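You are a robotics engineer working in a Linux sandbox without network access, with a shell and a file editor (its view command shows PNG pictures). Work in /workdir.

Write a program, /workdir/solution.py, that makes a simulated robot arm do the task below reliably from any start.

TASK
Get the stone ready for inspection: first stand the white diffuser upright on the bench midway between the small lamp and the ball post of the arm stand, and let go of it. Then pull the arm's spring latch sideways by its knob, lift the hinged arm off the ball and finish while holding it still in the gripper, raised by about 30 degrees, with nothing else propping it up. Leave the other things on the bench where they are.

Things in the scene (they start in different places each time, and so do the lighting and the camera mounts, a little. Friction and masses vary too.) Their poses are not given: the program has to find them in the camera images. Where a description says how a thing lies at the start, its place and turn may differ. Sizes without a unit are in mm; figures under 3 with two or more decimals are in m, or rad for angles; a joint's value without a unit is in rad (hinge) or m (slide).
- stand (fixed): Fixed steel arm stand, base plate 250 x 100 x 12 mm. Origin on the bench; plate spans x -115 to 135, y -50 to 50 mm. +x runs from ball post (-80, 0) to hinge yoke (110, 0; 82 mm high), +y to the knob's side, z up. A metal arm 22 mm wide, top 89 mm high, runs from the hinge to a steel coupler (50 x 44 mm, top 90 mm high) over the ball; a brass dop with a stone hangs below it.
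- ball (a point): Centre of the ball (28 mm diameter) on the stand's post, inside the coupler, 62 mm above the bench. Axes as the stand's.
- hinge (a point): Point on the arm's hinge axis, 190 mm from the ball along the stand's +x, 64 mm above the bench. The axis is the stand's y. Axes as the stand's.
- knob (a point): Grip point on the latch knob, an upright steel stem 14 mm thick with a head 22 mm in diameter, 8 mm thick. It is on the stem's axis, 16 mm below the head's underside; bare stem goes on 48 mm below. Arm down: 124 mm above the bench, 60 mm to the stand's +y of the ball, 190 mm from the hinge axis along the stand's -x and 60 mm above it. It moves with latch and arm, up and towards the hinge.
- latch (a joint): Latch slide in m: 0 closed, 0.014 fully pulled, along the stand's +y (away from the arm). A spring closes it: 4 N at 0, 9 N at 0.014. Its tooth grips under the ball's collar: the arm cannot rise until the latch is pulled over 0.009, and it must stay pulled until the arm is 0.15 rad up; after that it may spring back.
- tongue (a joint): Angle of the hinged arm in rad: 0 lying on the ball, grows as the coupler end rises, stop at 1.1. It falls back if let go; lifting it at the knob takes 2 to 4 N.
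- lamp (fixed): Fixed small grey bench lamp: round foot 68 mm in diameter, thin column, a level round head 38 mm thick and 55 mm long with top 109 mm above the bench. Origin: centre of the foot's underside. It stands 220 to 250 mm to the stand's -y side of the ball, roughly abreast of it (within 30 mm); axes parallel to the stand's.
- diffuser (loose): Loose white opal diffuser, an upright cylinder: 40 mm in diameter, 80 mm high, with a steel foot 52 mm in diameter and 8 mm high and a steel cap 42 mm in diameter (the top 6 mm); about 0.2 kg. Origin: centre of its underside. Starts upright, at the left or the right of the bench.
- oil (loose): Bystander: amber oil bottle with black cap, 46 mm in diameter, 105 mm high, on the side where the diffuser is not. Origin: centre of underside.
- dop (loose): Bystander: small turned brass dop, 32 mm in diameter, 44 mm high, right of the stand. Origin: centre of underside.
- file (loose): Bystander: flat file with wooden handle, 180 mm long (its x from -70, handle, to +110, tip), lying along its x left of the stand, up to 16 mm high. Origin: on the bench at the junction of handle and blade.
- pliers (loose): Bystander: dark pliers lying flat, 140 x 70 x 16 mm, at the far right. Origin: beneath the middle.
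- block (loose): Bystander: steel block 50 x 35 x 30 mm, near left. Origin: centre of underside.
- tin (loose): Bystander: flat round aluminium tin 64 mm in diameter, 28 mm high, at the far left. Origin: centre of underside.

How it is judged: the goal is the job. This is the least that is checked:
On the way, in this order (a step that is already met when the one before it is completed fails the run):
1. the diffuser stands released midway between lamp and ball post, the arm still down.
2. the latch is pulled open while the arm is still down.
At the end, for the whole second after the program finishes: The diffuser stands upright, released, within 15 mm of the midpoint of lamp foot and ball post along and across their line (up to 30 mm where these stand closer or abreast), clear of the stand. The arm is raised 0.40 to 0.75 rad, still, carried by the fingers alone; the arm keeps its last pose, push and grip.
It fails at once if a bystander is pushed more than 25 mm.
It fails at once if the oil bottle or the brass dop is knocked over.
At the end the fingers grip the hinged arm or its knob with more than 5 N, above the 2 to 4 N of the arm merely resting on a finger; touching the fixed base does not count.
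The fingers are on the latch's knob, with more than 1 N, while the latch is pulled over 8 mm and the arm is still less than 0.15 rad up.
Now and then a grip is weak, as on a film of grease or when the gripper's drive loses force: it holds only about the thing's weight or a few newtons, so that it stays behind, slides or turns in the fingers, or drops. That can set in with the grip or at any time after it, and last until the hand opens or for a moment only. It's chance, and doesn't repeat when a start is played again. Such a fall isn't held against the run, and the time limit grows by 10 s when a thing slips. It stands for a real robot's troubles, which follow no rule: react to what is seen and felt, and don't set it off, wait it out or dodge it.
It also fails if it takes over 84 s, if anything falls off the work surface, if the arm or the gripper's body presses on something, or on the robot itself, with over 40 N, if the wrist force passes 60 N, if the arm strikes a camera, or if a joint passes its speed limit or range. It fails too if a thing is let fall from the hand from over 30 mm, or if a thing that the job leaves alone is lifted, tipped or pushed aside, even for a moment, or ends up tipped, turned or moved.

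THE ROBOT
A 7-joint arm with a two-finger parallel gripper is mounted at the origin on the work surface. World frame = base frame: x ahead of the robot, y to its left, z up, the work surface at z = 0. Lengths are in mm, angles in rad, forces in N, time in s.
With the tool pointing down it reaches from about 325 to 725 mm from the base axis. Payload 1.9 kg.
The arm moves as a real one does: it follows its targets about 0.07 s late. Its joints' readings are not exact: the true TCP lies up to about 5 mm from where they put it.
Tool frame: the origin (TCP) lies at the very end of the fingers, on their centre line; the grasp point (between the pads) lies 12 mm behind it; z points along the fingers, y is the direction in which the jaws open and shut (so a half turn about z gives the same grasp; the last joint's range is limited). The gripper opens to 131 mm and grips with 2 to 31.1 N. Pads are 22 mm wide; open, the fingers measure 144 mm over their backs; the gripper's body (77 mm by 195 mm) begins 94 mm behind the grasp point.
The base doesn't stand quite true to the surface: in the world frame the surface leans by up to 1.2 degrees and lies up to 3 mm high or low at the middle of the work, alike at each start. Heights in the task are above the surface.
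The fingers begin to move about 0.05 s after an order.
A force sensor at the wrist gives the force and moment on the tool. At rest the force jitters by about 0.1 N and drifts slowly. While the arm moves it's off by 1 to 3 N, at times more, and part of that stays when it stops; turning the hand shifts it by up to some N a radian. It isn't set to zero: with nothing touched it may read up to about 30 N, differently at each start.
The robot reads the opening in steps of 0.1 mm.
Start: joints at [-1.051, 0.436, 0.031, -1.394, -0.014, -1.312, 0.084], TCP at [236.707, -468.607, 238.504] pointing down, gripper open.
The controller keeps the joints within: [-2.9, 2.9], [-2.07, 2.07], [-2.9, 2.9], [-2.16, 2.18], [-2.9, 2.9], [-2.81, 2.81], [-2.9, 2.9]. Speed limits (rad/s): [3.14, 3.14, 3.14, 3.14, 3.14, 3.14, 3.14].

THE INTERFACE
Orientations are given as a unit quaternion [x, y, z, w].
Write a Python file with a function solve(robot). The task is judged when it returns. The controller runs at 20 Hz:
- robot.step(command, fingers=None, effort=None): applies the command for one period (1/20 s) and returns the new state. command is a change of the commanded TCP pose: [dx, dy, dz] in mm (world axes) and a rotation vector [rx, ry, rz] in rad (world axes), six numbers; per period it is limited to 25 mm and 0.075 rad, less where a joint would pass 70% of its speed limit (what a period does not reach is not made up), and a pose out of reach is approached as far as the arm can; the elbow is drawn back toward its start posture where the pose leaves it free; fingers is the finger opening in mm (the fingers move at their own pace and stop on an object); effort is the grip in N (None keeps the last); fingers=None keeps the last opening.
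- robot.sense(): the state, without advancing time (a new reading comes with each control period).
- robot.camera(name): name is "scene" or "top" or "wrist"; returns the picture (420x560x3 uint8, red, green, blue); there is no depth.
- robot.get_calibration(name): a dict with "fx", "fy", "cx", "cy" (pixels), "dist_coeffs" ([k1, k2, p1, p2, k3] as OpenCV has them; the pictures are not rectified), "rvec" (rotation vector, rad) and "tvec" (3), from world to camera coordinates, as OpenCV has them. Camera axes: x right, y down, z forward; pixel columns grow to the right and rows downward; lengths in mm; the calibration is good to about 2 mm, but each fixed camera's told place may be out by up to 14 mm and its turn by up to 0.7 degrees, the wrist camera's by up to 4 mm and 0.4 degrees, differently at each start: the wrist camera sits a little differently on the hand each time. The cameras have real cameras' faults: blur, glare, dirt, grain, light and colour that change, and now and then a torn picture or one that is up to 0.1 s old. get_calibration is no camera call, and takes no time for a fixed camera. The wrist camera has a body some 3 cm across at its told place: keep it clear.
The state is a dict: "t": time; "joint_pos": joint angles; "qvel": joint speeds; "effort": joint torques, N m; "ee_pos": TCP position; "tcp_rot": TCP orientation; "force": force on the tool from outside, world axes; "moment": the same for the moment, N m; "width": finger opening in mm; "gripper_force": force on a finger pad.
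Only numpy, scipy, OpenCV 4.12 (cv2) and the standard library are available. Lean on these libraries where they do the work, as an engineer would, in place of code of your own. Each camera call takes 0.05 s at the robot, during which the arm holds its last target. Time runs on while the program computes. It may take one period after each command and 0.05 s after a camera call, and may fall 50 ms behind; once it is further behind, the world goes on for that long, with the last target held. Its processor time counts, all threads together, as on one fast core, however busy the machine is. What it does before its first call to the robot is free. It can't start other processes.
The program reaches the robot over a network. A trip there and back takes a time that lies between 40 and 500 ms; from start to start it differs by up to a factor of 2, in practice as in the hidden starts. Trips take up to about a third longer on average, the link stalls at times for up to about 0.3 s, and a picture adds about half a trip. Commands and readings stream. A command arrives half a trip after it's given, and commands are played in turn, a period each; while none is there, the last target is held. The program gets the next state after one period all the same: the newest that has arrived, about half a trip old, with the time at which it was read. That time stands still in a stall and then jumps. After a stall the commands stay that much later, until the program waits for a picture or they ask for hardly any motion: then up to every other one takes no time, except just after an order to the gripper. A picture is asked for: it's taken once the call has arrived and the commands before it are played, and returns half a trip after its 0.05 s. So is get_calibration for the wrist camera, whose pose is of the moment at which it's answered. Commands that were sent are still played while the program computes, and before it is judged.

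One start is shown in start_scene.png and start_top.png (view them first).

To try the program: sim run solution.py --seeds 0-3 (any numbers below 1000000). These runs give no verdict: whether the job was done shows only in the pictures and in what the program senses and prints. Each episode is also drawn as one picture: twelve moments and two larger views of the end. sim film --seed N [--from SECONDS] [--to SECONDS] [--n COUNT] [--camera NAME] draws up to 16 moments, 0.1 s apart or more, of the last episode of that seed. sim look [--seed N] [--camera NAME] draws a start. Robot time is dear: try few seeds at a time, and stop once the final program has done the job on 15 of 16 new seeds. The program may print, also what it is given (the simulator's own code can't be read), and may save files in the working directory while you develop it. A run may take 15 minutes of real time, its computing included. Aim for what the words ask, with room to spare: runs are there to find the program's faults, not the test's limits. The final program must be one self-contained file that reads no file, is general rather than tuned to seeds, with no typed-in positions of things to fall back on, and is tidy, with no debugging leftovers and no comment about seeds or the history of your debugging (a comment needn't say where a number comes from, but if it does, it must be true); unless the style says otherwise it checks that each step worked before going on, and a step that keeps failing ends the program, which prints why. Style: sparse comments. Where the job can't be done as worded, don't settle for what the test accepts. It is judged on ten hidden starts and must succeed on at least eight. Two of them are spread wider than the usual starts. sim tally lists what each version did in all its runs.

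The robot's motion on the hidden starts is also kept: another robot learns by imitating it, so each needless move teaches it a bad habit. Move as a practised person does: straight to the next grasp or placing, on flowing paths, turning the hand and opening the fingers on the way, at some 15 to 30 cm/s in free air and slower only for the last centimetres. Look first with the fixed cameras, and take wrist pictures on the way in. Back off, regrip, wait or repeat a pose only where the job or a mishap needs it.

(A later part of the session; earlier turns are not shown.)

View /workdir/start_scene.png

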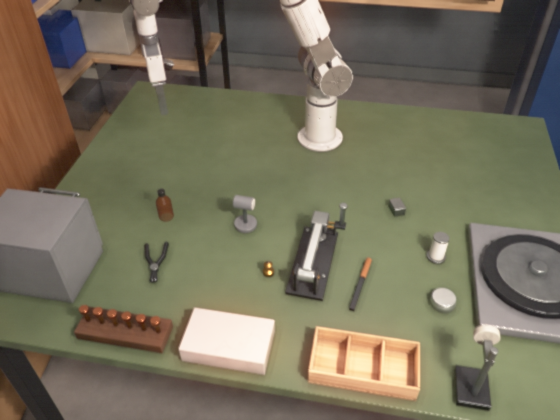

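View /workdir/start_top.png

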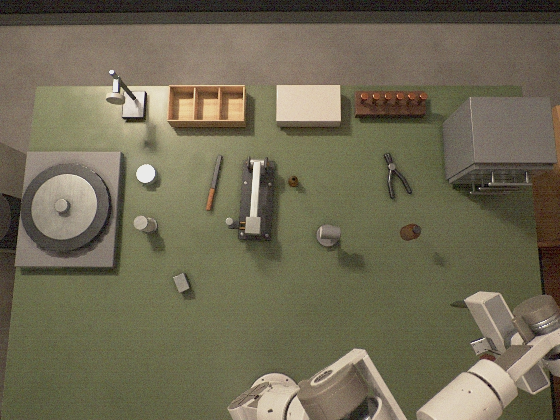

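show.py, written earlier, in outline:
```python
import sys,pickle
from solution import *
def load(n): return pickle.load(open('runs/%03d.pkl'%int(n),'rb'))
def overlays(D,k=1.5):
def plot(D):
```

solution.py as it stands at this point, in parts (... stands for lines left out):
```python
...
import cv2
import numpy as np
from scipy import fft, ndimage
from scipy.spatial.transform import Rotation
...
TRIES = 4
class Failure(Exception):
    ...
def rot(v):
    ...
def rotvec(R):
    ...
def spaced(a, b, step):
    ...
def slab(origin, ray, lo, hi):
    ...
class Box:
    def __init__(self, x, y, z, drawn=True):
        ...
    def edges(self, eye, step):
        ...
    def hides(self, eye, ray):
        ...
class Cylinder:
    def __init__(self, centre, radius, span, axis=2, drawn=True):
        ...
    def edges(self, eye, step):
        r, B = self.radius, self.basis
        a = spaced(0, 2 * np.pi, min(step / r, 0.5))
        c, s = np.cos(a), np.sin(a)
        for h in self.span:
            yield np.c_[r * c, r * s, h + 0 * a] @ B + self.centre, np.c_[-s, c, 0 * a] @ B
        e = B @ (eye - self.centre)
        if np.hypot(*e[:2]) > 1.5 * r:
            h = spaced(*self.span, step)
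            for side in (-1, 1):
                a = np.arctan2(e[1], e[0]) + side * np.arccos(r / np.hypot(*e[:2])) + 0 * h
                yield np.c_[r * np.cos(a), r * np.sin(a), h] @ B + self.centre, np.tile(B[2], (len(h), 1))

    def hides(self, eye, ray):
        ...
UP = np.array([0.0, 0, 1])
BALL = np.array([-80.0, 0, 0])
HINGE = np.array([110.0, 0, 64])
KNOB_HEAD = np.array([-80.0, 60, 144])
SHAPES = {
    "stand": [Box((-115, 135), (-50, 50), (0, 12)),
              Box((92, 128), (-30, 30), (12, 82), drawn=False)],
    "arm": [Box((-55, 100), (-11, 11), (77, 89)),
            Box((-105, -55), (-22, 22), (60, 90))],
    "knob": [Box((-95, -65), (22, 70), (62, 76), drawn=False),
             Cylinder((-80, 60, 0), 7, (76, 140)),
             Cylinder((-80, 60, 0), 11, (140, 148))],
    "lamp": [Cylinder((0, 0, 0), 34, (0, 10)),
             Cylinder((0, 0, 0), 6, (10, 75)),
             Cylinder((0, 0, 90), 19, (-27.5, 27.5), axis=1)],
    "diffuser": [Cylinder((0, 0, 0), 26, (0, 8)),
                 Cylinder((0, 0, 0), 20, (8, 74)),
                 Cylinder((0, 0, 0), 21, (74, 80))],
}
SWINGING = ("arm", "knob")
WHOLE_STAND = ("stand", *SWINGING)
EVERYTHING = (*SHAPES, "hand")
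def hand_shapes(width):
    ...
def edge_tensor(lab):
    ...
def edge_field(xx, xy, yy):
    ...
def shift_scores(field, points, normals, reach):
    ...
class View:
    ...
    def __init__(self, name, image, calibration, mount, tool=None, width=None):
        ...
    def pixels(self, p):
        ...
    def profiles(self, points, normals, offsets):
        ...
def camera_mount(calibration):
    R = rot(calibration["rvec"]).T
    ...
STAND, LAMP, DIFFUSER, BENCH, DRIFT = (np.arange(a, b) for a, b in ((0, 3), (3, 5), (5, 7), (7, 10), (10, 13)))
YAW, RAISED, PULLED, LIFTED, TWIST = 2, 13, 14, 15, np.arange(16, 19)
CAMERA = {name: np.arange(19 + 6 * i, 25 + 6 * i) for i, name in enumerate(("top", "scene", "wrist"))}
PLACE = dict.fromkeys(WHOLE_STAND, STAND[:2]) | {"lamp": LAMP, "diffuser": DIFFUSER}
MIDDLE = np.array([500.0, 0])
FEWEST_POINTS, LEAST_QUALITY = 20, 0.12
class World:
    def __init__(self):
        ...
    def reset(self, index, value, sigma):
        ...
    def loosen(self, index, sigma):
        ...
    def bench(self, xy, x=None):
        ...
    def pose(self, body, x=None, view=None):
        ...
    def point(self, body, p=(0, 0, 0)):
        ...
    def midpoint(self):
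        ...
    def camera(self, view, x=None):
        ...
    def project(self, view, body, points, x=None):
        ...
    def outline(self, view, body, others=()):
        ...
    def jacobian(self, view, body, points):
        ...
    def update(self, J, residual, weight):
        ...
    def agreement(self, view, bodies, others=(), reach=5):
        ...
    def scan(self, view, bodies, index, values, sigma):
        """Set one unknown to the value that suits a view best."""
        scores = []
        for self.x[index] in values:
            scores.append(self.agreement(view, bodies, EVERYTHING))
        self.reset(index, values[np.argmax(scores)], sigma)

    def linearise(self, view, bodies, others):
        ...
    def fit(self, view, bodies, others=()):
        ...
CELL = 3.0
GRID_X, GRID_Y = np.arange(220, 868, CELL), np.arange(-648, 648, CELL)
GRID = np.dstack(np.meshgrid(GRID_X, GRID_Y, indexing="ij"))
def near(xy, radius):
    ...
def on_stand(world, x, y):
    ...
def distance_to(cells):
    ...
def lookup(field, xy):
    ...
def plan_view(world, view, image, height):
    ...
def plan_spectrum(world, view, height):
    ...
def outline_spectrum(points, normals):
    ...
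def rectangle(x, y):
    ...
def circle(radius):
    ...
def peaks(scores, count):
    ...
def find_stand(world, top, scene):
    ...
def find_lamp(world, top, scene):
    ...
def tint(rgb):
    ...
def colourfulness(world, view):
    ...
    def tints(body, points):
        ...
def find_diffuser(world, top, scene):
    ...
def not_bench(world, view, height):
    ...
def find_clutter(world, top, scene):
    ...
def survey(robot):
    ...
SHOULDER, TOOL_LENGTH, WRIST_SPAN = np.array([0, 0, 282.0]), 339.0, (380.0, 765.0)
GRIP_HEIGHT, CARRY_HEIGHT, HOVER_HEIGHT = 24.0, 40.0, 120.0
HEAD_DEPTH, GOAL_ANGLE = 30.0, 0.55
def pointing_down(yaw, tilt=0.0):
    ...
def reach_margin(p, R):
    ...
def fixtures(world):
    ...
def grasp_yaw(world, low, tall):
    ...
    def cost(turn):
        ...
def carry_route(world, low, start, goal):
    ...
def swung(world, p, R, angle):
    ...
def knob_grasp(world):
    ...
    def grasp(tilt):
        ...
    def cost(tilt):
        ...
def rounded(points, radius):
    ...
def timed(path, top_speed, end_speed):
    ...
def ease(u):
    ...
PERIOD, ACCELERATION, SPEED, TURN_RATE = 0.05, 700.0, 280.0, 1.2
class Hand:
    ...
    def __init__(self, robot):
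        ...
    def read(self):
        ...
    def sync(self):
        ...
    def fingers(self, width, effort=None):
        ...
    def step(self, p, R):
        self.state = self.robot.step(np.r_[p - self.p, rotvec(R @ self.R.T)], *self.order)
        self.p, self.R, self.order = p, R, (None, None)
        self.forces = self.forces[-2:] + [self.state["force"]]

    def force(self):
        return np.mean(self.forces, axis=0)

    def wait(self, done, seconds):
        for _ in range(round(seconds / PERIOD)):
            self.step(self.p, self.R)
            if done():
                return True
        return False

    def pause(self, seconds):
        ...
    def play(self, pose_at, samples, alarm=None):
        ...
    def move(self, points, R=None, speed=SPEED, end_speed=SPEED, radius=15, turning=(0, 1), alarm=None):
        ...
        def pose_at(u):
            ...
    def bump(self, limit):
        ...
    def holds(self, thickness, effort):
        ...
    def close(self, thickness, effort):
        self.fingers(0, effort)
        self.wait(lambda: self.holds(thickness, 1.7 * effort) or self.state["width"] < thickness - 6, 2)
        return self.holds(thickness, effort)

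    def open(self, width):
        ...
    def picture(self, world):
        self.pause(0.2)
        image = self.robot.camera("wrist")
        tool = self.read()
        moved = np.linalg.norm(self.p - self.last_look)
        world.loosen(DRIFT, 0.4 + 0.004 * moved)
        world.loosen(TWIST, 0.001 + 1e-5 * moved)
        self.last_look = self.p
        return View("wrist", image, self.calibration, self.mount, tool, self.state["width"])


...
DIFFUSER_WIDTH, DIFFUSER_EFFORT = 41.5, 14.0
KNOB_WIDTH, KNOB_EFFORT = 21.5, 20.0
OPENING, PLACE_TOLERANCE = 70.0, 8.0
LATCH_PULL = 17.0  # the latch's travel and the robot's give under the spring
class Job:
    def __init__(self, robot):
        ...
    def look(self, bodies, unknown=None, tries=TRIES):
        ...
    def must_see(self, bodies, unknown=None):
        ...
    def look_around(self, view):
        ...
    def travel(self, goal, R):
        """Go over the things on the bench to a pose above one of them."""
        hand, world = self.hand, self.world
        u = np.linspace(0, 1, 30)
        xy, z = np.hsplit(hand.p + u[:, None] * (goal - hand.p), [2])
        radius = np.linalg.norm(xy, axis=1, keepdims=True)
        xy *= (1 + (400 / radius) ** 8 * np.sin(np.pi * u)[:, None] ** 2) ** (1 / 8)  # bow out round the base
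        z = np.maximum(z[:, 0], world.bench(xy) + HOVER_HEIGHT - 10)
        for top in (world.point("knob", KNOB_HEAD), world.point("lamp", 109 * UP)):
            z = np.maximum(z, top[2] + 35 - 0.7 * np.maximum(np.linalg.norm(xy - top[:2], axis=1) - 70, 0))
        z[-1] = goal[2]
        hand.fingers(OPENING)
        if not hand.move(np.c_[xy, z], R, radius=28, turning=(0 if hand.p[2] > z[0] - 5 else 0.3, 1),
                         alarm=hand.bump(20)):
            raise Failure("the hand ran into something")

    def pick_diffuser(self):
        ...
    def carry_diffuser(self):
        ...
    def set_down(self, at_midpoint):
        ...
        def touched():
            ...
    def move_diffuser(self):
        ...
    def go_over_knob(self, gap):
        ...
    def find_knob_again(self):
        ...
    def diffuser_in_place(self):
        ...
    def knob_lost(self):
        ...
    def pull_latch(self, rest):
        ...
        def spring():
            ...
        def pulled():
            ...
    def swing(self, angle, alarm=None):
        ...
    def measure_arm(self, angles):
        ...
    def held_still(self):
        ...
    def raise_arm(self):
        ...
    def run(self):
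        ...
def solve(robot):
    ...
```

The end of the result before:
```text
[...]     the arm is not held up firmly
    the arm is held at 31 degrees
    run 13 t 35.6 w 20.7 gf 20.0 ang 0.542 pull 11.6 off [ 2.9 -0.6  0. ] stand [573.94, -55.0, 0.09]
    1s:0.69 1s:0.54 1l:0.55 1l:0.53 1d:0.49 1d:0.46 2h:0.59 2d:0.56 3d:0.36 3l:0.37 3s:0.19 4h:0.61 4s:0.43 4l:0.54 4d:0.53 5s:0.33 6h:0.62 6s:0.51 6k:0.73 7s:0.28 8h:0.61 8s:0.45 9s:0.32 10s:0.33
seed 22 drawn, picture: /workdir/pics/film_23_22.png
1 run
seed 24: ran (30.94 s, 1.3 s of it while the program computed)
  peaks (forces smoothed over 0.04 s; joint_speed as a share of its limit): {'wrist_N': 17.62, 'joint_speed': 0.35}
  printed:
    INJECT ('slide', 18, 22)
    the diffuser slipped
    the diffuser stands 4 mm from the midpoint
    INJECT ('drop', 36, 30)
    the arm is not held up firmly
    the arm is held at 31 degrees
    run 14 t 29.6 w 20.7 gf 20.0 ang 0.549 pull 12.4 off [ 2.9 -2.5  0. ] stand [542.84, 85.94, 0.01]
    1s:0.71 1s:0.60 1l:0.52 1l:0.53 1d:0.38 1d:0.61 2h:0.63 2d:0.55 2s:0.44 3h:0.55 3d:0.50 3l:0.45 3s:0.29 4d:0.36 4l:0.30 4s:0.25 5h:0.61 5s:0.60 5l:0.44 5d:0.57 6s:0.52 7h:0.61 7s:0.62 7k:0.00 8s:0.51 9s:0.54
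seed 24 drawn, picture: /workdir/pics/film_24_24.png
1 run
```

```bash
cd /workdir; python3 show.py 13 | tail -9;python3 show.py 14 | tail -5; python3 - <<'E'
from show import *
D=load(13); I=overlays(D,1); D2=load(14); J=overlays(D2,1)
cv2.imwrite('m.png',np.vstack([np.hstack([I[4],I[5],I[6]]),np.hstack([J[1],J[4],J[5]]),plot(D),plot(D2)]))
E
```

View /workdir/m.png

```text
5 stand 0.33 [ 571.7  -54.     0.1  510.  -284.3  504.9 -174. ] [-2.266 -0.001 -0.013 -5.197 -0.878  4.171  0.506 10.525 -0.008] [ 1.2 -0.4 -1.2]
6 hand 0.62 [ 571.7  -54.     0.1  510.  -284.3  504.9 -174. ] [-2.268 -0.001 -0.013 -5.213 -0.894  4.171  0.     5.    -0.008] [ 1.3 -0.4 -1.1]
6 stand 0.51 [ 573.   -54.8    0.1  510.1 -284.4  505.  -174.1] [-2.272 -0.    -0.013 -5.342 -0.768  4.605 -0.013  5.    -0.008] [ 1.3 -0.4 -1.2]
6 knob 0.73 [ 573.2  -54.8    0.1  510.1 -284.4  505.  -174.1] [-2.272  0.    -0.013 -5.381 -0.706  4.893 -0.014  0.711 -0.007] [ 1.2 -0.4 -1.2]
7 stand 0.28 [ 573.   -54.7    0.1  510.3 -284.4  505.1 -174. ] [-2.27   0.001 -0.012 -4.602 -0.867  3.861  0.501  8.862 -0.008] [ 1.2 -0.3 -1.2]
8 hand 0.61 [ 573.   -54.7    0.1  510.3 -284.4  505.1 -174. ] [-2.273  0.001 -0.012 -4.613 -0.886  3.863  0.     5.    -0.008] [ 1.3 -0.3 -1.2]
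8 stand 0.45 [ 574.6  -55.     0.1  510.4 -284.4  505.2 -174. ] [-2.274  0.001 -0.012 -4.841 -0.844  4.368  0.049  5.    -0.008] [ 1.2 -0.3 -1.2]
9 stand 0.32 [ 574.   -55.     0.1  510.5 -284.5  505.3 -174.1] [-2.274  0.002 -0.012 -3.867 -0.914  3.678  0.539 11.804 -0.008] [ 1.2 -0.3 -1.3]
10 stand 0.33 [ 573.9  -55.     0.1  510.5 -284.5  505.3 -174.1] [-2.275  0.002 -0.012 -3.317 -0.8    4.086  0.542 11.594 -0.007] [ 1.2 -0.3 -1.3]
7 hand 0.61 [ 542.2   85.6    0.   468.6 -152.3  468.6  -36. ] [-2.249 -0.008 -0.012 -4.696  4.654  3.944  0.     5.    -0.005] [-2.8  2.7 -0.9]
7 stand 0.62 [ 543.3   86.2    0.   468.6 -152.3  468.6  -36. ] [-2.243 -0.008 -0.012 -4.749  4.572  4.43  -0.015  5.    -0.005] [-2.8  2.7 -0.9]
7 knob 0 [ 543.3   86.2    0.   468.6 -152.3  468.6  -36. ] [-2.243 -0.008 -0.012 -4.749  4.572  4.43  -0.015  5.    -0.005] [-2.8  2.7 -0.9]
8 stand 0.51 [ 543.    86.     0.   468.4 -152.3  468.6  -36. ] [-2.223 -0.006 -0.012 -3.713  5.233  3.585  0.547 12.166 -0.005] [-2.9  2.7 -0.9]
9 stand 0.54 [ 542.8   85.9    0.   468.4 -152.4  468.6  -36. ] [-2.228 -0.006 -0.012 -3.198  5.441  3.872  0.549 12.397 -0.004] [-2.9  2.7 -0.9]
```

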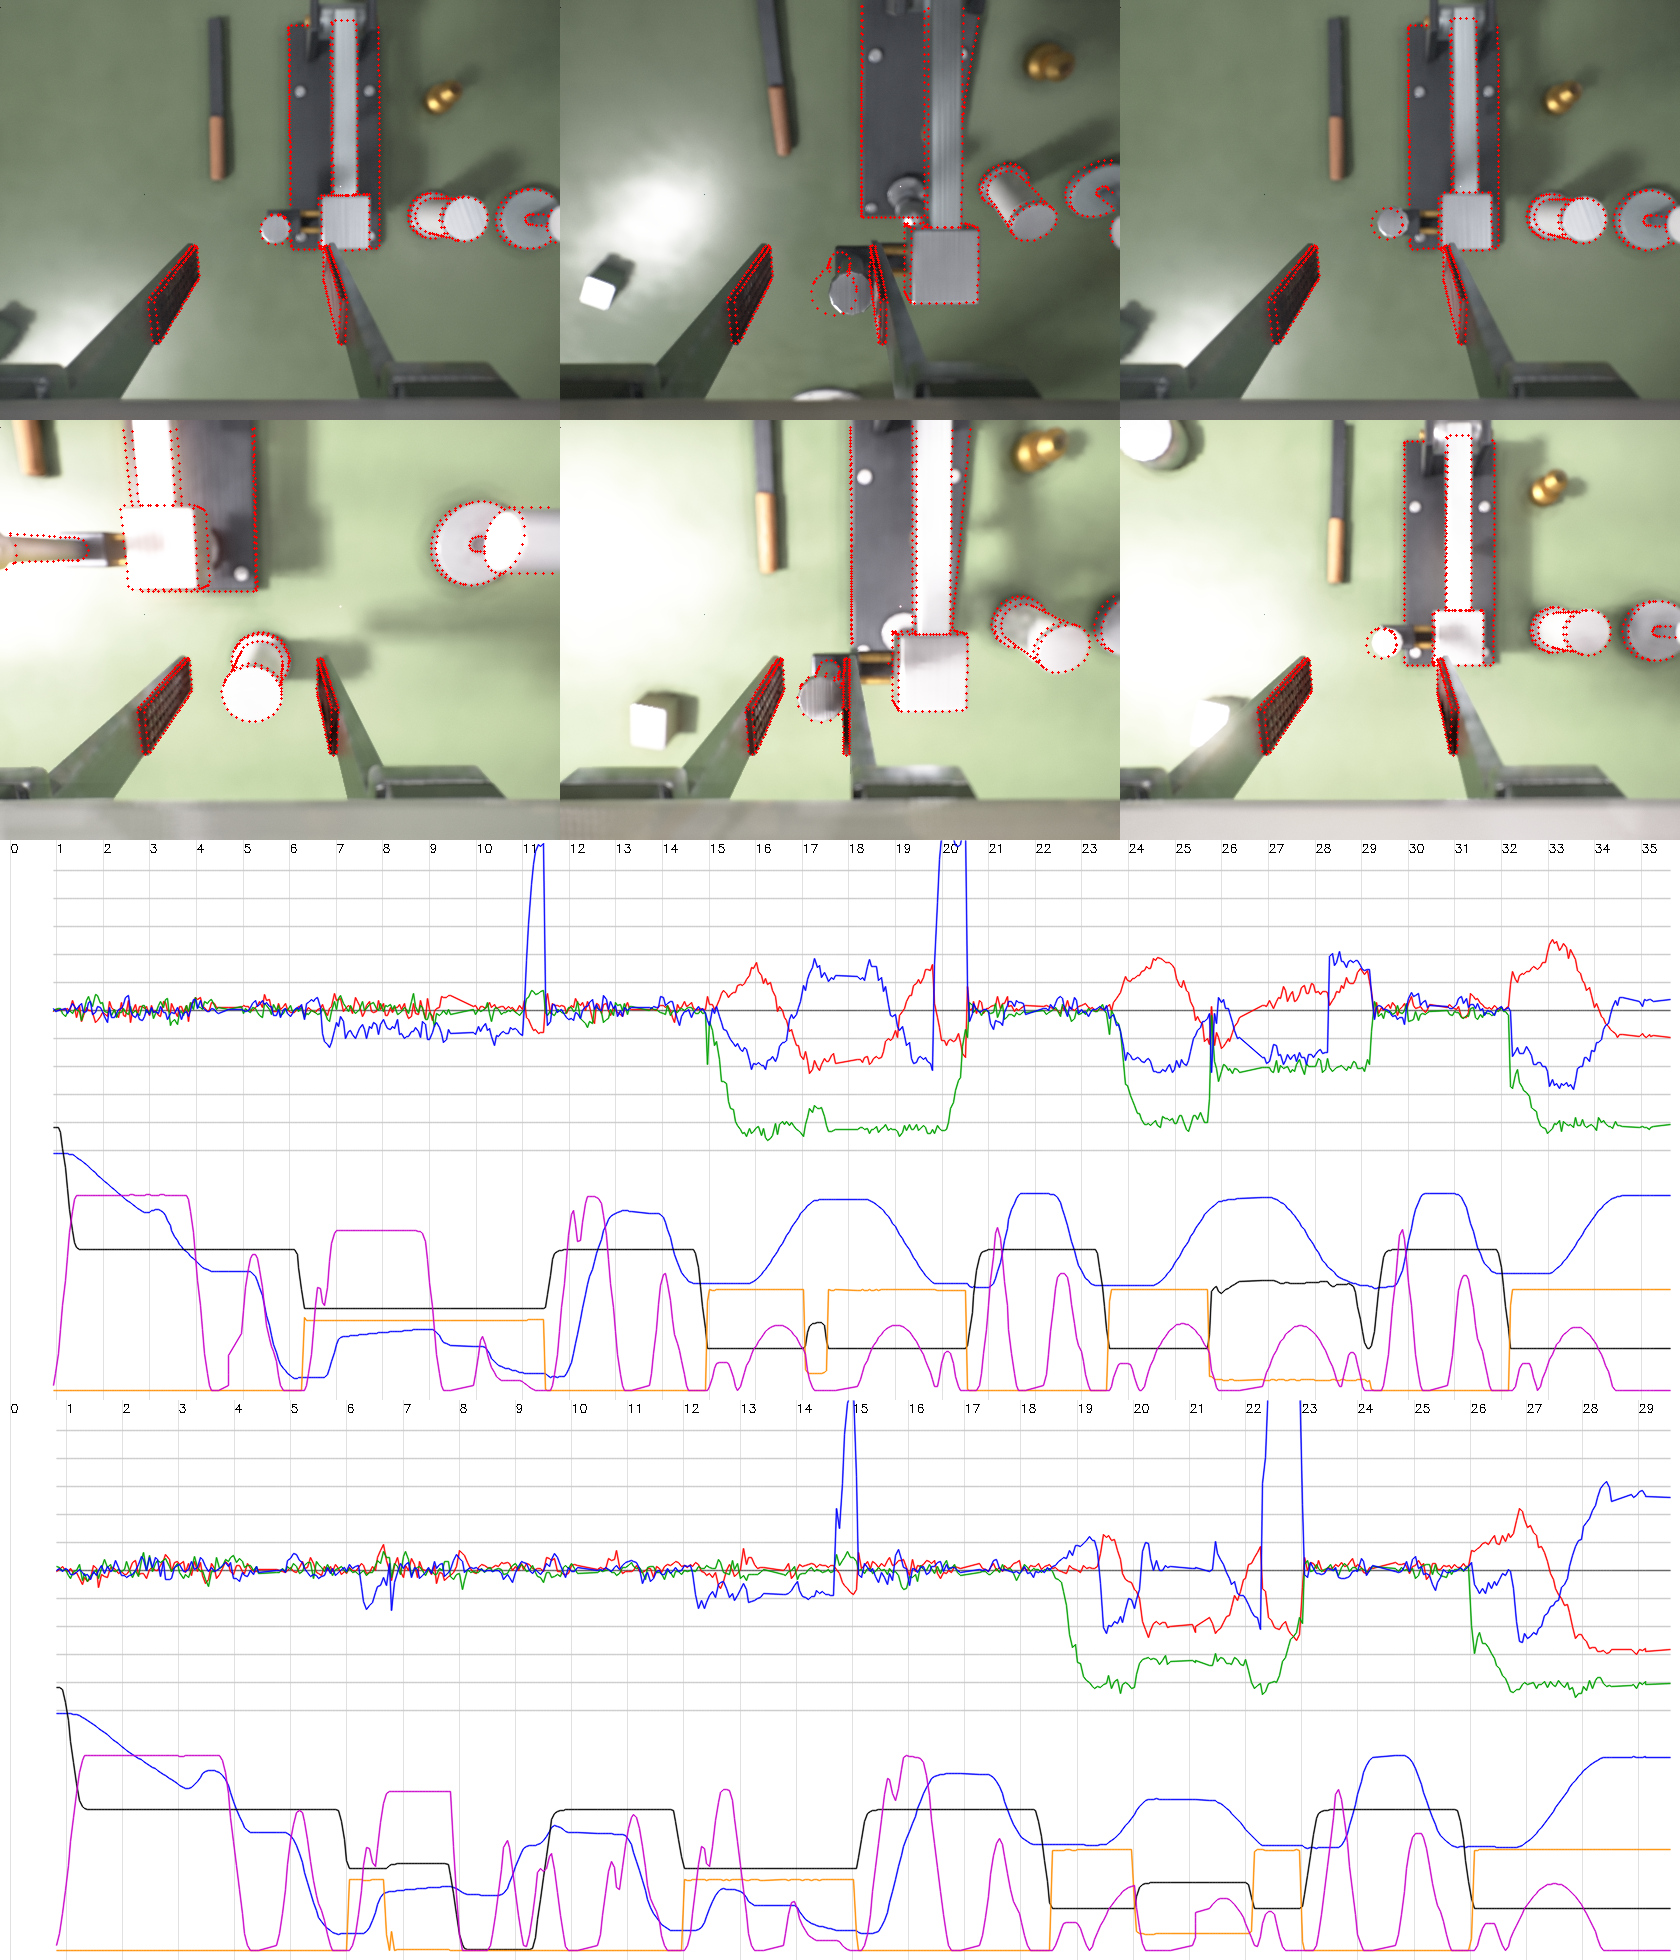

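```bash
cd /workdir; python3 - <<'E'
from show import *
print([round(float(np.abs(p[2]['qvel']).max()),3) for n in range(1,15) for p in load(n)['pics'][2:]])
s=open('solution.py').read()
def rep(a,b):
    global s
    assert a in s,a
    s=s.replace(a,b)
rep("min(step / r, 0.5)","min(step / r, 0.28)")
rep("        z[-1] = goal[2]\n","        z = np.minimum(np.maximum.accumulate(z), np.maximum.accumulate(z[::-1])[::-1])  # no dips on the way\n        z[-1] = goal[2]\n")
rep('''        for self.x[index] in values:
''','''        for value in values:
            self.x[index] = value
''')
rep('''        tool = self.read()
        moved''','''        tool = self.read()
        if not self.at_rest():  # the readings lag behind the picture when the link stalls
            self.wait(self.at_rest, 0.5)
            tool = self.read()
        moved''')
rep('''    def wait(self''','''    def at_rest(self):
        return np.abs(self.state["qvel"]).max() < 0.04

    def wait(self''')
rep("thickness - 6, 2)","thickness - 6, 1.5)")
open('solution.py','w').write(s)
E
sed -i "s/,' | '.join(.*),'h',h)/,w.x[:7].round(),'h',h)/" off.py; OMP_NUM_THREADS=1 python3 off.py | awk '{print}' | cut -c1-120 | column -c 240; cat solution.py
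```

```text
[0.004, 0.004, 0.004, 0.003, 0.001, 0.012, 0.003, 0.006, 0.006, 0.001, 0.005, 0.007, 0.003, 0.004, 0.001, 0.018, 0.008, 0.006, 0.004, 0.003, 0.007, 0.007, 0.007, 0.003, 0.001, 0.007, 0.006, 0.006, 0.003, 0.001, 0.012, 0.005, 0.007, 0.007, 0.001, 0.007, 0.006, 0.006, 0.005, 0.001, 0.007, 0.003, 0.008, 0.002, 0.001, 0.011, 0.004, 0.003, 0.003, 0.002, 0.004, 0.008, 0.002, 0.058, 0.003, 0.003, 0.005, 0.007, 0.001, 0.002, 0.001, 0.001, 0.003, 0.002, 0.001, 0.003, 0.003, 0.003, 0.001, 0.015, 0.007, 0.006, 0.001, 0.002, 0.004, 0.002, 0.004, 0.001, 0.014, 0.005, 0.004, 0.005, 0.001, 0.005, 0.005, 0.002]
"""Stand the diffuser between lamp and ball post, then unlatch and raise the hinged arm.

Edge models of the things are fitted to the pictures; one Kalman state holds their
poses, the bench's lean and the cameras' errors. Lengths in mm, angles in rad.
"""
import cv2
import numpy as np
from scipy import fft, ndimage
from scipy.spatial.transform import Rotation

cv2.setNumThreads(1)
TRIES = 4


class Failure(Exception):
    pass


# ---------------------------------------------------------------- geometry

def rot(v):
    return cv2.Rodrigues(np.asarray(v, float))[0]


def rotvec(R):
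    return Rotation.from_matrix(R).as_rotvec()


def spaced(a, b, step):
    n = max(1, int(round((b - a) / step)))
    return a + (np.arange(n) + 0.5) * (b - a) / n


def slab(origin, ray, lo, hi):
    ray = np.where(np.abs(ray) < 1e-9, 1e-9, ray)
    a, b = (lo - origin) / ray, (hi - origin) / ray
    return np.minimum(a, b), np.maximum(a, b)


class Box:
    def __init__(self, x, y, z, drawn=True):
        self.lo, self.hi = np.sort(np.array([x, y, z], float)).T
        self.drawn = drawn

    def edges(self, eye, step):
        for i in range(3):
            j, k = (i + 1) % 3, (i + 2) % 3
            s = spaced(self.lo[i], self.hi[i], step)
            for a in (self.lo[j], self.hi[j]):
                for b in (self.lo[k], self.hi[k]):
                    p = np.empty((len(s), 3))
                    p[:, i], p[:, j], p[:, k] = s, a, b
                    yield p, np.tile(np.eye(3)[i], (len(s), 1))

    def hides(self, eye, ray):
        near, far = slab(eye, ray, self.lo + 0.2, self.hi - 0.2)
        near, far = near.max(1), far.min(1)
        return (near < far) & (near < 1) & (far > 0)


class Cylinder:
    def __init__(self, centre, radius, span, axis=2, drawn=True):
        self.centre, self.radius, self.span = np.array(centre, float), radius, span
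        self.basis = np.roll(np.eye(3), 2 - axis, axis=0)
        self.drawn = drawn

    def edges(self, eye, step):
        r, B = self.radius, self.basis
        a = spaced(0, 2 * np.pi, min(step / r, 0.28))
        c, s = np.cos(a), np.sin(a)
        for h in self.span:
            yield np.c_[r * c, r * s, h + 0 * a] @ B + self.centre, np.c_[-s, c, 0 * a] @ B
        e = B @ (eye - self.centre)
        if np.hypot(*e[:2]) > 1.5 * r:
            h = spaced(*self.span, step)
            for side in (-1, 1):
                a = np.arctan2(e[1], e[0]) + side * np.arccos(r / np.hypot(*e[:2])) + 0 * h
                yield np.c_[r * np.cos(a), r * np.sin(a), h] @ B + self.centre, np.tile(B[2], (len(h), 1))

    def hides(self, eye, ray):
        e, d = self.basis @ (eye - self.centre), ray @ self.basis.T
        a, b = (d[:, :2] ** 2).sum(1) + 1e-9, d[:, :2] @ e[:2]
        disc = b * b - a * (e[:2] @ e[:2] - (self.radius - 0.2) ** 2)
        root = np.sqrt(np.maximum(disc, 0))
        near, far = slab(e[2], d[:, 2], self.span[0] + 0.2, self.span[1] - 0.2)
        near, far = np.maximum(near, (-b - root) / a), np.minimum(far, (-b + root) / a)
        return (disc > 0) & (near < far) & (near < 1) & (far > 0)


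UP = np.array([0.0, 0, 1])
BALL = np.array([-80.0, 0, 0])
HINGE = np.array([110.0, 0, 64])
KNOB_HEAD = np.array([-80.0, 60, 144])
SHAPES = {
    "stand": [Box((-115, 135), (-50, 50), (0, 12)),
              Box((92, 128), (-30, 30), (12, 82), drawn=False)],
    "arm": [Box((-55, 100), (-11, 11), (77, 89)),
            Box((-105, -55), (-22, 22), (60, 90))],
    "knob": [Box((-95, -65), (22, 70), (62, 76), drawn=False),
             Cylinder((-80, 60, 0), 7, (76, 140)),
             Cylinder((-80, 60, 0), 11, (140, 148))],
    "lamp": [Cylinder((0, 0, 0), 34, (0, 10)),
             Cylinder((0, 0, 0), 6, (10, 75)),
             Cylinder((0, 0, 90), 19, (-27.5, 27.5), axis=1)],
    "diffuser": [Cylinder((0, 0, 0), 26, (0, 8)),
                 Cylinder((0, 0, 0), 20, (8, 74)),
                 Cylinder((0, 0, 0), 21, (74, 80))],
}
SWINGING = ("arm", "knob")
WHOLE_STAND = ("stand", *SWINGING)
EVERYTHING = (*SHAPES, "hand")


def hand_shapes(width):
    shapes = [Box((-23, 23), (-98, 98), (-170, -128), drawn=False)]
    for s in (-1, 1):
        w = width / 2
        shapes += [Box((-9.7, 9.7), (s * (w + 0.2), s * (w + 2.8)), (-64, -2.5)),
                   Box((-11, 11), (s * (w + 2.8), s * (w + 7)), (-110, 1), drawn=False),
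                   Box((-11, 11), (s * w, s * (w + 60)), (-130, -100), drawn=False)]
    return shapes


# ---------------------------------------------------------------- pictures

def edge_tensor(lab):
    """Products of the colour gradients (xx, xy, yy), each channel weighed against its own grain."""
    gx, gy = (cv2.Sobel(lab, cv2.CV_32F, d, 1 - d, scale=1 / 8) for d in (1, 0))
    grain = np.median(gx[::4, ::4] ** 2 + gy[::4, ::4] ** 2, axis=(0, 1))
    weights = 1 / (10 * grain + [4, 1, 1])
    return [cv2.transform(m, weights[None]) for m in (gx * gx, gx * gy, gy * gy)]


def edge_field(xx, xy, yy):
    """Edge direction as (cos 2a, sin 2a), its length saturating with the contrast."""
    return np.dstack([xx - yy, 2 * xy]) / (xx + yy + 1)[..., None]


def shift_scores(field, points, normals, reach):
    """Mean edge agreement of an outline for every whole-pixel shift within reach."""
    a, b = (np.pad(field[..., i], reach) for i in (0, 1))
    size = 2 * reach + 1
    total = np.zeros((size, size), np.float32)
    for (u, v), (nx, ny) in zip(np.rint(points).astype(int).tolist(), normals.tolist()):
        window = np.s_[v:v + size, u:u + size]
        total += a[window] * (nx * nx - ny * ny) + b[window] * (2 * nx * ny)
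    return total / len(points)


class View:
    """A picture with its told camera pose, which for the wrist is in the tool frame."""

    def __init__(self, name, image, calibration, mount, tool=None, width=None):
        self.name, self.cal, self.mount, self.tool, self.width = name, calibration, mount, tool, width
        grain = np.mean(np.minimum(cv2.absdiff(image, cv2.blur(image, (3, 3)))[::3, ::3], 12))
        self.rgb = cv2.GaussianBlur(image, (0, 0), np.clip(0.7 + 0.15 * grain, 0.9, 1.4))
        self.lab = cv2.cvtColor(self.rgb, cv2.COLOR_RGB2Lab).astype(np.float32)
        self.tensor = edge_tensor(self.lab)
        self.field = edge_field(*self.tensor)

    def pixels(self, p):
        c = self.cal
        k1, k2, p1, p2, k3 = c["dist_coeffs"]
        x, y = np.clip(p[:, :2] / np.maximum(p[:, 2:], 1), -1.1, 1.1).T
        r = np.minimum(x * x + y * y, 1.3)
        k = 1 + r * (k1 + r * (k2 + r * k3))
        return np.c_[c["fx"] * (x * k + 2 * p1 * x * y + p2 * (r + 2 * x * x)) + c["cx"],
                     c["fy"] * (y * k + 2 * p2 * x * y + p1 * (r + 2 * y * y)) + c["cy"]]

    def profiles(self, points, normals, offsets):
        """Strength of the edge peaks along each normal."""
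        at = (points[:, None] + normals[:, None] * offsets[:, None]).astype(np.float32)
        xx, xy, yy = (cv2.remap(m, at, None, cv2.INTER_CUBIC) for m in self.tensor)
        nx, ny = normals.T[:, :, None]
        across = np.maximum(xx * nx * nx + 2 * xy * nx * ny + yy * ny * ny, 0)
        peak = across >= ndimage.maximum_filter1d(across, 5, axis=1)
        peak[:, [0, -1]] = False
        return peak * np.minimum(across / (np.abs(xx + yy) + 1), 1) ** 3


def camera_mount(calibration):
    R = rot(calibration["rvec"]).T
    return R, -R @ np.ravel(calibration["tvec"])


# ---------------------------------------------------------------- estimation

STAND, LAMP, DIFFUSER, BENCH, DRIFT = (np.arange(a, b) for a, b in ((0, 3), (3, 5), (5, 7), (7, 10), (10, 13)))
YAW, RAISED, PULLED, LIFTED, TWIST = 2, 13, 14, 15, np.arange(16, 19)
CAMERA = {name: np.arange(19 + 6 * i, 25 + 6 * i) for i, name in enumerate(("top", "scene", "wrist"))}
PLACE = dict.fromkeys(WHOLE_STAND, STAND[:2]) | {"lamp": LAMP, "diffuser": DIFFUSER}
MIDDLE = np.array([500.0, 0])
FEWEST_POINTS, LEAST_QUALITY = 20, 0.12


class World:
    def __init__(self):
        sigma = np.r_[60, 60, 0.08, 60, 60, 60, 60, 2, 0.012, 0.012, 2, 2, 2, 0.002, 0.1, 0.1, [0.005] * 3,
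                      [7] * 3, [0.006] * 3, [7] * 3, [0.006] * 3, [2.2] * 3, [0.004] * 3]
        self.x, self.P = np.zeros(len(sigma)), np.diag(sigma ** 2)

    def reset(self, index, value, sigma):
        self.x[index] = value
        self.P[index, :] = self.P[:, index] = 0
        self.P[index, index] = sigma ** 2

    def loosen(self, index, sigma):
        self.P[index, index] += sigma ** 2

    def bench(self, xy, x=None):
        b = (self.x if x is None else x)[BENCH]
        return b[0] + (xy - MIDDLE) @ b[1:]

    def pose(self, body, x=None, view=None):
        x = self.x if x is None else x
        if body == "hand":
            return rot(x[TWIST]) @ view.tool[0], view.tool[1] + x[DRIFT]
        xy = x[PLACE[body]]
        R = rot([x[BENCH[2]], -x[BENCH[1]], 0]) @ rot([0, 0, x[YAW]])
        t = np.r_[xy, self.bench(xy, x)]
        if body == "diffuser":
            return R, t + x[LIFTED] * UP
        if body in SWINGING:
            swing = rot([0, x[RAISED], 0])
            slide = [0, x[PULLED] if body == "knob" else 0, 0]
            return R @ swing, t + R @ (HINGE - swing @ HINGE + slide)
        return R, t

    def point(self, body, p=(0, 0, 0)):
        """Where the robot's own readings would put a point of a body."""
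        R, t = self.pose(body)
        return R @ p + t - self.x[DRIFT]

    def midpoint(self):
        return (self.point("stand", BALL) + self.point("lamp")) / 2

    def camera(self, view, x=None):
        x = self.x if x is None else x
        error = x[CAMERA[view.name]]
        R, t = view.mount[0] @ rot(error[3:]), view.mount[1] + error[:3]
        if view.tool is None:
            return R, t
        Rh, th = self.pose("hand", x, view)
        return Rh @ R, Rh @ t + th

    def project(self, view, body, points, x=None):
        (R, t), (Rc, tc) = self.pose(body, x, view), self.camera(view, x)
        return view.pixels(points @ (R.T @ Rc) + (t - tc) @ Rc)

    def outline(self, view, body, others=()):
        """Visible edge points of a body: in its frame, in pixels, and their normals."""
        shapes = dict(SHAPES, hand=hand_shapes(view.width or 0))
        eye = self.camera(view)[1]
        R, t = self.pose(body, view=view)
        local_eye = (eye - t) @ R
        step = (3 if view.tool is None else 5) * np.linalg.norm(local_eye) / view.cal["fx"]
        parts = [e for s in shapes[body] if s.drawn for e in s.edges(local_eye, step)]
        p, tangent = (np.vstack(a) for a in zip(*parts))
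        seen = np.ones(len(p), bool)
        for other in {body, *others}:
            Ro, to = self.pose(other, view=view)
            for s in shapes[other]:
                seen &= ~s.hides((eye - to) @ Ro, (p @ R.T + t - eye) @ Ro)
        uv = self.project(view, body, p)
        along = self.project(view, body, p + tangent) - uv
        length = np.linalg.norm(along, axis=1)
        seen &= ((uv > 4) & (uv < np.array(view.rgb.shape[1::-1]) - 5)).all(1) & (length * step > 0.8)
        return p[seen], uv[seen], along[seen][:, ::-1] * [1, -1] / length[seen, None]

    def jacobian(self, view, body, points):
        uv = self.project(view, body, points)
        J = np.zeros((len(points), 2, len(self.x)))
        for i in np.r_[:CAMERA["top"][0], CAMERA[view.name]]:
            x = self.x.copy()
            x[i] += 1e-4
            J[:, :, i] = (self.project(view, body, points, x) - uv) / 1e-4
        return J

    def update(self, J, residual, weight):
        P = np.linalg.inv(np.linalg.inv(self.P) + J.T @ (J * weight[:, None]))
        return P @ (J.T @ (weight * residual)), (P + P.T) / 2

    def agreement(self, view, bodies, others=(), reach=5):
        """How well the bodies' outline suits a view, given a few pixels of play."""
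        _, uv, normals = (np.vstack(a) for a in zip(*(self.outline(view, b, others) for b in bodies)))
        return float(shift_scores(view.field, uv, normals, reach).max()) if len(uv) >= FEWEST_POINTS else 0.0

    def scan(self, view, bodies, index, values, sigma):
        """Set one unknown to the value that suits a view best."""
        scores = []
        for value in values:
            self.x[index] = value
            scores.append(self.agreement(view, bodies, EVERYTHING))
        self.reset(index, values[np.argmax(scores)], sigma)

    def linearise(self, view, bodies, others):
        outlines = [self.outline(view, b, (*bodies, *others)) for b in bodies]
        _, uv, normals = (np.vstack(a) for a in zip(*outlines))
        if len(uv) < FEWEST_POINTS:
            return None
        return uv, normals, np.vstack([self.jacobian(view, b, o[0]) for b, o in zip(bodies, outlines) if len(o[0])])

    def fit(self, view, bodies, others=()):
        """Take in what a view shows of some bodies; returns whether they were seen."""
        model = self.linearise(view, bodies, others)
        if model is None:
            return False
        uv, normals, J = model
        centre = J.mean(0)
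        spread = centre @ self.P @ centre.T + 2 * np.eye(2)
        reach = int(np.clip(3.5 * np.sqrt(spread.diagonal().max()), 5, 90))
        shifts = np.dstack(np.meshgrid(*[np.arange(-reach, reach + 1)] * 2))
        unlikely = ((shifts @ np.linalg.inv(spread)) * shifts).sum(2)
        scores = shift_scores(view.field, uv, normals, reach) - 0.008 * unlikely
        start = self.x
        self.x = start + self.update(centre, shifts.reshape(-1, 2)[scores.argmax()], np.full(2, 4.0))[0]

        offsets, quality = np.arange(-8, 8.1, 0.5), 0
        for widths in ((3, 3, 2, 2, 1.5), (1.5, 1, 1, 0.8, 0.8)):
            model = self.linearise(view, bodies, others)
            if model is None:
                quality = 0
                break
            uv, normals, J = model
            J = np.einsum("ni,nij->nj", normals, J)
            strength, moved = view.profiles(uv, normals, offsets), J @ (self.x - start)
            guess = np.zeros(len(uv))
            for width in widths:
                w = strength * np.exp(-0.5 * ((offsets - guess[:, None]) / width) ** 2)
                total = w.sum(1)
                # Errors along one outline are correlated, so its weight is capped.
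                weight = total / (total + 0.15) * min(1, 60 / len(uv))
                step, P = self.update(J, w @ offsets / (total + 1e-9) + moved, weight)
                guess = J @ step - moved
< truncated lines 336-605 >
...------------------------------------------------------ the robot

PERIOD, ACCELERATION, SPEED, TURN_RATE = 0.05, 700.0, 280.0, 1.2


class Hand:
    """Keeps the commanded pose (p, R) and the newest readings."""

    def __init__(self, robot):
        self.robot, self.order, self.homed, self.alarm_at = robot, (None, None), False, None
        self.calibration = robot.get_calibration("wrist")
        self.R, self.p = self.read()
        R, t = camera_mount(self.calibration)
        self.mount, self.last_look = (self.R.T @ R, self.R.T @ (t - self.p)), self.p

    def read(self):
        self.state = self.robot.sense()
        self.forces = [self.state["force"]]
        return Rotation.from_quat(self.state["tcp_rot"]).as_matrix(), np.array(self.state["ee_pos"])

    def sync(self):
        """At rest in free air, the readings tell where the commands have really led."""
        R, p = self.read()
        if not self.homed or np.linalg.norm(p - self.p) > 3 or np.linalg.norm(rotvec(R @ self.R.T)) > 0.02:
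            self.R, self.p, self.homed = R, p, True

    def fingers(self, width, effort=None):
        self.order = width, effort

    def step(self, p, R):
        self.state = self.robot.step(np.r_[p - self.p, rotvec(R @ self.R.T)], *self.order)
        self.p, self.R, self.order = p, R, (None, None)
        self.forces = self.forces[-2:] + [self.state["force"]]

    def force(self):
        return np.mean(self.forces, axis=0)

    def at_rest(self):
        return np.abs(self.state["qvel"]).max() < 0.04

    def wait(self, done, seconds):
        for _ in range(round(seconds / PERIOD)):
            self.step(self.p, self.R)
            if done():
                return True
        return False

    def pause(self, seconds):
        self.wait(lambda: False, seconds)

    def play(self, pose_at, samples, alarm=None):
        """Pass through pose_at(sample), a sample each period; brakes and returns False on alarm."""
        for i, sample in enumerate(samples):
            self.step(*pose_at(sample))
            if alarm and alarm():
                self.alarm_at = self.state["ee_pos"]
                for ahead in (0.65, 1.0, 1.1):
                    self.step(*pose_at(np.interp(i + ahead, np.arange(len(samples)), samples)))
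                return False
        return True

    def move(self, points, R=None, speed=SPEED, end_speed=SPEED, radius=15, turning=(0, 1), alarm=None):
        path, start = rounded([self.p, *points], radius), self.R
        turn = np.zeros(3) if R is None else rotvec(R @ start.T)
        samples = timed(path, speed, end_speed)
        share = ease((samples - turning[0]) / (turning[1] - turning[0]))
        stretch = np.diff(share).max() * np.linalg.norm(turn) / (TURN_RATE * PERIOD)
        if stretch > 1:
            samples = np.interp(np.linspace(0, 1, int(len(samples) * stretch) + 1),
                                np.linspace(0, 1, len(samples)), samples)

        def pose_at(u):
            p = np.array([np.interp(u, np.linspace(0, 1, len(path)), c) for c in path.T])
            return p, rot(turn * ease((u - turning[0]) / (turning[1] - turning[0]))) @ start

        return self.play(pose_at, samples, alarm)

    def bump(self, limit):
        """An alarm for a change of the wrist force from now on."""
        rest = self.force()
        return lambda: np.linalg.norm(self.force() - rest) > limit

    def holds(self, thickness, effort):
        return abs(self.state["width"] - thickness) < 4 and self.state["gripper_force"] > 0.5 * effort

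    def close(self, thickness, effort):
        self.fingers(0, effort)
        self.wait(lambda: self.holds(thickness, 1.7 * effort) or self.state["width"] < thickness - 6, 1.5)
        return self.holds(thickness, effort)

    def open(self, width):
        self.fingers(width)
        if not self.wait(lambda: self.state["width"] > width - 18, 3):
            raise Failure("the fingers do not open")

    def picture(self, world):
        self.pause(0.2)
        image = self.robot.camera("wrist")
        tool = self.read()
        if not self.at_rest():  # the readings lag behind the picture when the link stalls
            self.wait(self.at_rest, 0.5)
            tool = self.read()
        moved = np.linalg.norm(self.p - self.last_look)
        world.loosen(DRIFT, 0.4 + 0.004 * moved)
        world.loosen(TWIST, 0.001 + 1e-5 * moved)
        self.last_look = self.p
        return View("wrist", image, self.calibration, self.mount, tool, self.state["width"])


# ---------------------------------------------------------------- the job

DIFFUSER_WIDTH, DIFFUSER_EFFORT = 41.5, 14.0
KNOB_WIDTH, KNOB_EFFORT = 21.5, 20.0
OPENING, PLACE_TOLERANCE = 70.0, 8.0
LATCH_PULL = 17.0  # the latch's travel and the robot's give under the spring


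class Job:
    def __init__(self, robot):
        self.hand = Hand(robot)
        self.world, self.low, self.tall = survey(robot)

    def look(self, bodies, unknown=None, tries=TRIES):
        """Refine the world from a wrist picture that shows the bodies; None if none does."""
        hand, world = self.hand, self.world
        for _ in range(tries):
            view = hand.picture(world)
            empty = hand.state["width"] > OPENING - 5
            if empty:
                world.fit(view, ("hand",))
            if unknown:
                world.scan(view, *unknown)
            if world.fit(view, bodies, EVERYTHING):
                if empty:
                    hand.sync()
                return view
            world.loosen(PLACE[bodies[0]], 8)
        return None

    def must_see(self, bodies, unknown=None):
        view = self.look(bodies, unknown)
        if view is None:
            raise Failure(f"the wrist camera does not show the {bodies[0]} standing where it should be")
        return view

    def look_around(self, view):
        for bodies in (("lamp",), WHOLE_STAND):
            self.world.fit(view, bodies, EVERYTHING)

    def travel(self, goal, R):
        """Go over the things on the bench to a pose above one of them."""
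        hand, world = self.hand, self.world
        u = np.linspace(0, 1, 30)
        xy, z = np.hsplit(hand.p + u[:, None] * (goal - hand.p), [2])
        radius = np.linalg.norm(xy, axis=1, keepdims=True)
        xy *= (1 + (400 / radius) ** 8 * np.sin(np.pi * u)[:, None] ** 2) ** (1 / 8)  # bow out round the base
        z = np.maximum(z[:, 0], world.bench(xy) + HOVER_HEIGHT - 10)
        for top in (world.point("knob", KNOB_HEAD), world.point("lamp", 109 * UP)):
            z = np.maximum(z, top[2] + 35 - 0.7 * np.maximum(np.linalg.norm(xy - top[:2], axis=1) - 70, 0))
        z = np.minimum(np.maximum.accumulate(z), np.maximum.accumulate(z[::-1])[::-1])  # no dips on the way
        z[-1] = goal[2]
        hand.fingers(OPENING)
        if not hand.move(np.c_[xy, z], R, radius=28, turning=(0 if hand.p[2] > z[0] - 5 else 0.3, 1),
                         alarm=hand.bump(20)):
            raise Failure("the hand ran into something")

    def pick_diffuser(self):
        hand, world = self.hand, self.world
        R = pointing_down(grasp_yaw(world, self.low, self.tall))
        self.travel(world.point("diffuser", HOVER_HEIGHT * UP), R)
        world.loosen(DIFFUSER, 4)
        self.look_around(self.must_see(("diffuser",)))
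        grip = world.point("diffuser", GRIP_HEIGHT * UP)
        above = grip + min(65 + np.linalg.norm((grip - hand.p)[:2]), HOVER_HEIGHT - GRIP_HEIGHT) * UP
        return (hand.move([above, grip], R, speed=200, end_speed=60, radius=6, alarm=hand.bump(12))
                and hand.close(DIFFUSER_WIDTH, DIFFUSER_EFFORT))

    def carry_diffuser(self):
        hand, world = self.hand, self.world
        goal = world.midpoint()
        xy, height = carry_route(world, self.low, hand.p[:2], goal[:2])
        route = np.c_[xy, world.bench(xy) - world.x[DRIFT[2]] + GRIP_HEIGHT + height]
        route[:, 2] -= 15 * ease(np.linspace(-4, 1, len(route)))
        bump = hand.bump(20)
        return hand.move([*route, goal + (GRIP_HEIGHT + CARRY_HEIGHT - 15) * UP], pointing_down(world.x[YAW]),
                         speed=230, radius=13, turning=(0.1, 0.9),
                         alarm=lambda: bump() or not hand.holds(DIFFUSER_WIDTH, DIFFUSER_EFFORT))

    def set_down(self, at_midpoint):
        """Stand the held diffuser on the bench, at the midpoint or else where it is."""
        hand, world = self.hand, self.world
        here = hand.p + world.x[DRIFT]
        hanging = max(here[2] - world.bench(here[:2]) - GRIP_HEIGHT, 0)
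        world.reset(DIFFUSER, here[:2], 5 if at_midpoint else 12)
        view = self.look(("diffuser",), (("diffuser",), LIFTED, hanging - np.arange(0, min(hanging + 4, 50), 4), 2), 2)
        shift = np.zeros(3)
        if view is None:
            world.reset(LIFTED, hanging, 2)
        elif at_midpoint:
            self.look_around(view)
            shift[:2] = (world.midpoint() - world.point("diffuser"))[:2]
        shift[2] = -max(world.x[LIFTED], 0) - 4
        rest = hand.force()

        def touched():
            return hand.force()[2] - rest[2] > 3

        if hand.move([hand.p + shift * [1, 1, 0.5], hand.p + shift], end_speed=14, radius=4, alarm=touched):
            if not hand.wait(touched, 0.3) and hand.move([hand.p - 8 * UP], speed=12, alarm=touched):
                if not hand.wait(touched, 0.5):
                    print("the bench was not felt under the diffuser")
        world.reset(DIFFUSER, world.x[DIFFUSER] + shift[:2], 4)
        world.reset(LIFTED, 0, 0.1)

    def move_diffuser(self):
        hand, world = self.hand, self.world
        if not self.pick_diffuser():
            print("no firm grip on the diffuser")
            hand.open(OPENING)
            world.loosen(DIFFUSER, 10)
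            return False
        carried = self.carry_diffuser()
        if not carried:
            print("the diffuser slipped")
            hand.pause(0.5)
            if hand.state["width"] < DIFFUSER_WIDTH - 6:
                world.reset(DIFFUSER, hand.alarm_at[:2], 30)
                hand.move([hand.p + 50 * UP])
                return False
        self.set_down(carried)
        hand.open(OPENING)
        return carried

    def go_over_knob(self, gap):
        p, R = knob_grasp(self.world)
        self.travel(p - (HEAD_DEPTH + gap) * R[:, 2], R)
        self.world.loosen(STAND[:2], 2)

    def find_knob_again(self):
        """An arm that was let go may rest on its latch, a little up and with the latch ajar."""
        world = self.world
        world.reset(RAISED, 0, 0.002)
        world.reset(PULLED, 5, 5)
        self.go_over_knob(60)
        view = self.must_see(("stand", "arm"), (("arm",), RAISED, np.arange(0, 0.3, 0.02), 0.02))
        world.fit(view, ("knob",), EVERYTHING)

    def diffuser_in_place(self):
        """From above the knob, one picture shows both the knob and how the diffuser stands."""
        world = self.world
        self.go_over_knob(40)
        view = self.must_see(WHOLE_STAND)
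        world.loosen(LAMP, 1.5)
        world.fit(view, ("lamp",), EVERYTHING)
        if not world.fit(view, ("diffuser",), EVERYTHING):
            world.loosen(DIFFUSER, 12)
            self.must_see(("diffuser",))
        miss = np.linalg.norm((world.point("diffuser") - world.midpoint())[:2])
        print(f"the diffuser stands {miss:.0f} mm from the midpoint")
        return miss < PLACE_TOLERANCE

    def knob_lost(self):
        return not self.hand.holds(KNOB_WIDTH, KNOB_EFFORT)

    def pull_latch(self, rest):
        hand, side = self.hand, self.world.pose("stand")[0][:, 1]
        already = np.clip(self.world.x[PULLED], 0, 12)
        closed = hand.state["ee_pos"] - already * side

        def spring():
            return (rest - hand.force()) @ side

        def pulled():
            return (hand.state["ee_pos"] - closed) @ side > 11 or spring() > 12

        for distance in (LATCH_PULL - 0.8 * already, 4):
            if hand.move([hand.p + distance * side], speed=40, alarm=self.knob_lost):
                hand.wait(lambda: pulled() or self.knob_lost(), 1.0)
            if pulled() or self.knob_lost():
                break
        return (pulled() or spring() > 6) and not self.knob_lost()

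    def swing(self, angle, alarm=None):
        start = self.hand.p, self.hand.R
        angles = angle * ease(np.linspace(0, 1, 11 + int(44 * abs(angle)))[1:])
        return self.hand.play(lambda a: swung(self.world, *start, a), angles, alarm)

    def measure_arm(self, angles):
        """The arm's angle, and how far the knob's head is from its place between the pads."""
        world = self.world
        world.reset(PULLED, 12, 2)
        view = self.must_see(WHOLE_STAND, (SWINGING, RAISED, angles, 0.02))
        R, p = view.tool
        return world.x[RAISED], np.linalg.norm(world.point("knob", KNOB_HEAD) - p + HEAD_DEPTH * R[:, 2])

    def held_still(self):
        angle, slip = self.measure_arm(np.arange(0.3, 0.63, 0.02))
        if slip > 8 or abs(angle - np.pi / 6) > 0.06 or self.hand.wait(self.knob_lost, 0.15):
            return False
        later = self.measure_arm(angle + np.arange(-0.06, 0.03, 0.02))[0]
        return abs(later - angle) < 0.012 and not self.hand.wait(self.knob_lost, 0.05)

    def raise_arm(self):
        hand, world = self.hand, self.world
        p, R = knob_grasp(world)
        if not hand.move([p - (HEAD_DEPTH + 12) * R[:, 2], p], R, speed=170, end_speed=60, radius=6,
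                         turning=(0, 0.5), alarm=hand.bump(12)):
            return False
        rest = hand.force()
        if hand.close(KNOB_WIDTH, KNOB_EFFORT) and self.pull_latch(rest):
            caught = hand.bump(25)
            lifted = self.swing(GOAL_ANGLE - world.x[RAISED], lambda: self.knob_lost() or caught())
            if lifted and self.held_still():
                return True
            hand.pause(0.3)
            if hand.state["width"] > KNOB_WIDTH - 4:
                self.swing(-self.measure_arm(np.arange(0, 0.63, 0.02))[0] - 0.05)
        if hand.state["width"] > KNOB_WIDTH - 4:
            side = world.pose("stand")[0][:, 1]
            hand.move([hand.p + ((p - hand.p) @ side) * side], speed=60)
        return False

    def run(self):
        hand, world = self.hand, self.world
        for _ in range(TRIES):
            if self.move_diffuser() and self.diffuser_in_place():
                break
        else:
            raise Failure("the diffuser could not be placed")
        for attempt in range(TRIES):
            if attempt:
                self.find_knob_again()
            if self.raise_arm():
                print(f"the arm is held at {np.degrees(world.x[RAISED]):.0f} degrees")
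                return
            print("the arm is not held up firmly")
            hand.open(OPENING)
        raise Failure("the arm could not be raised")


def solve(robot):
    try:
        Job(robot).run()
    except Failure as reason:
        print("stopped:", reason)
bash: column: command not found
```

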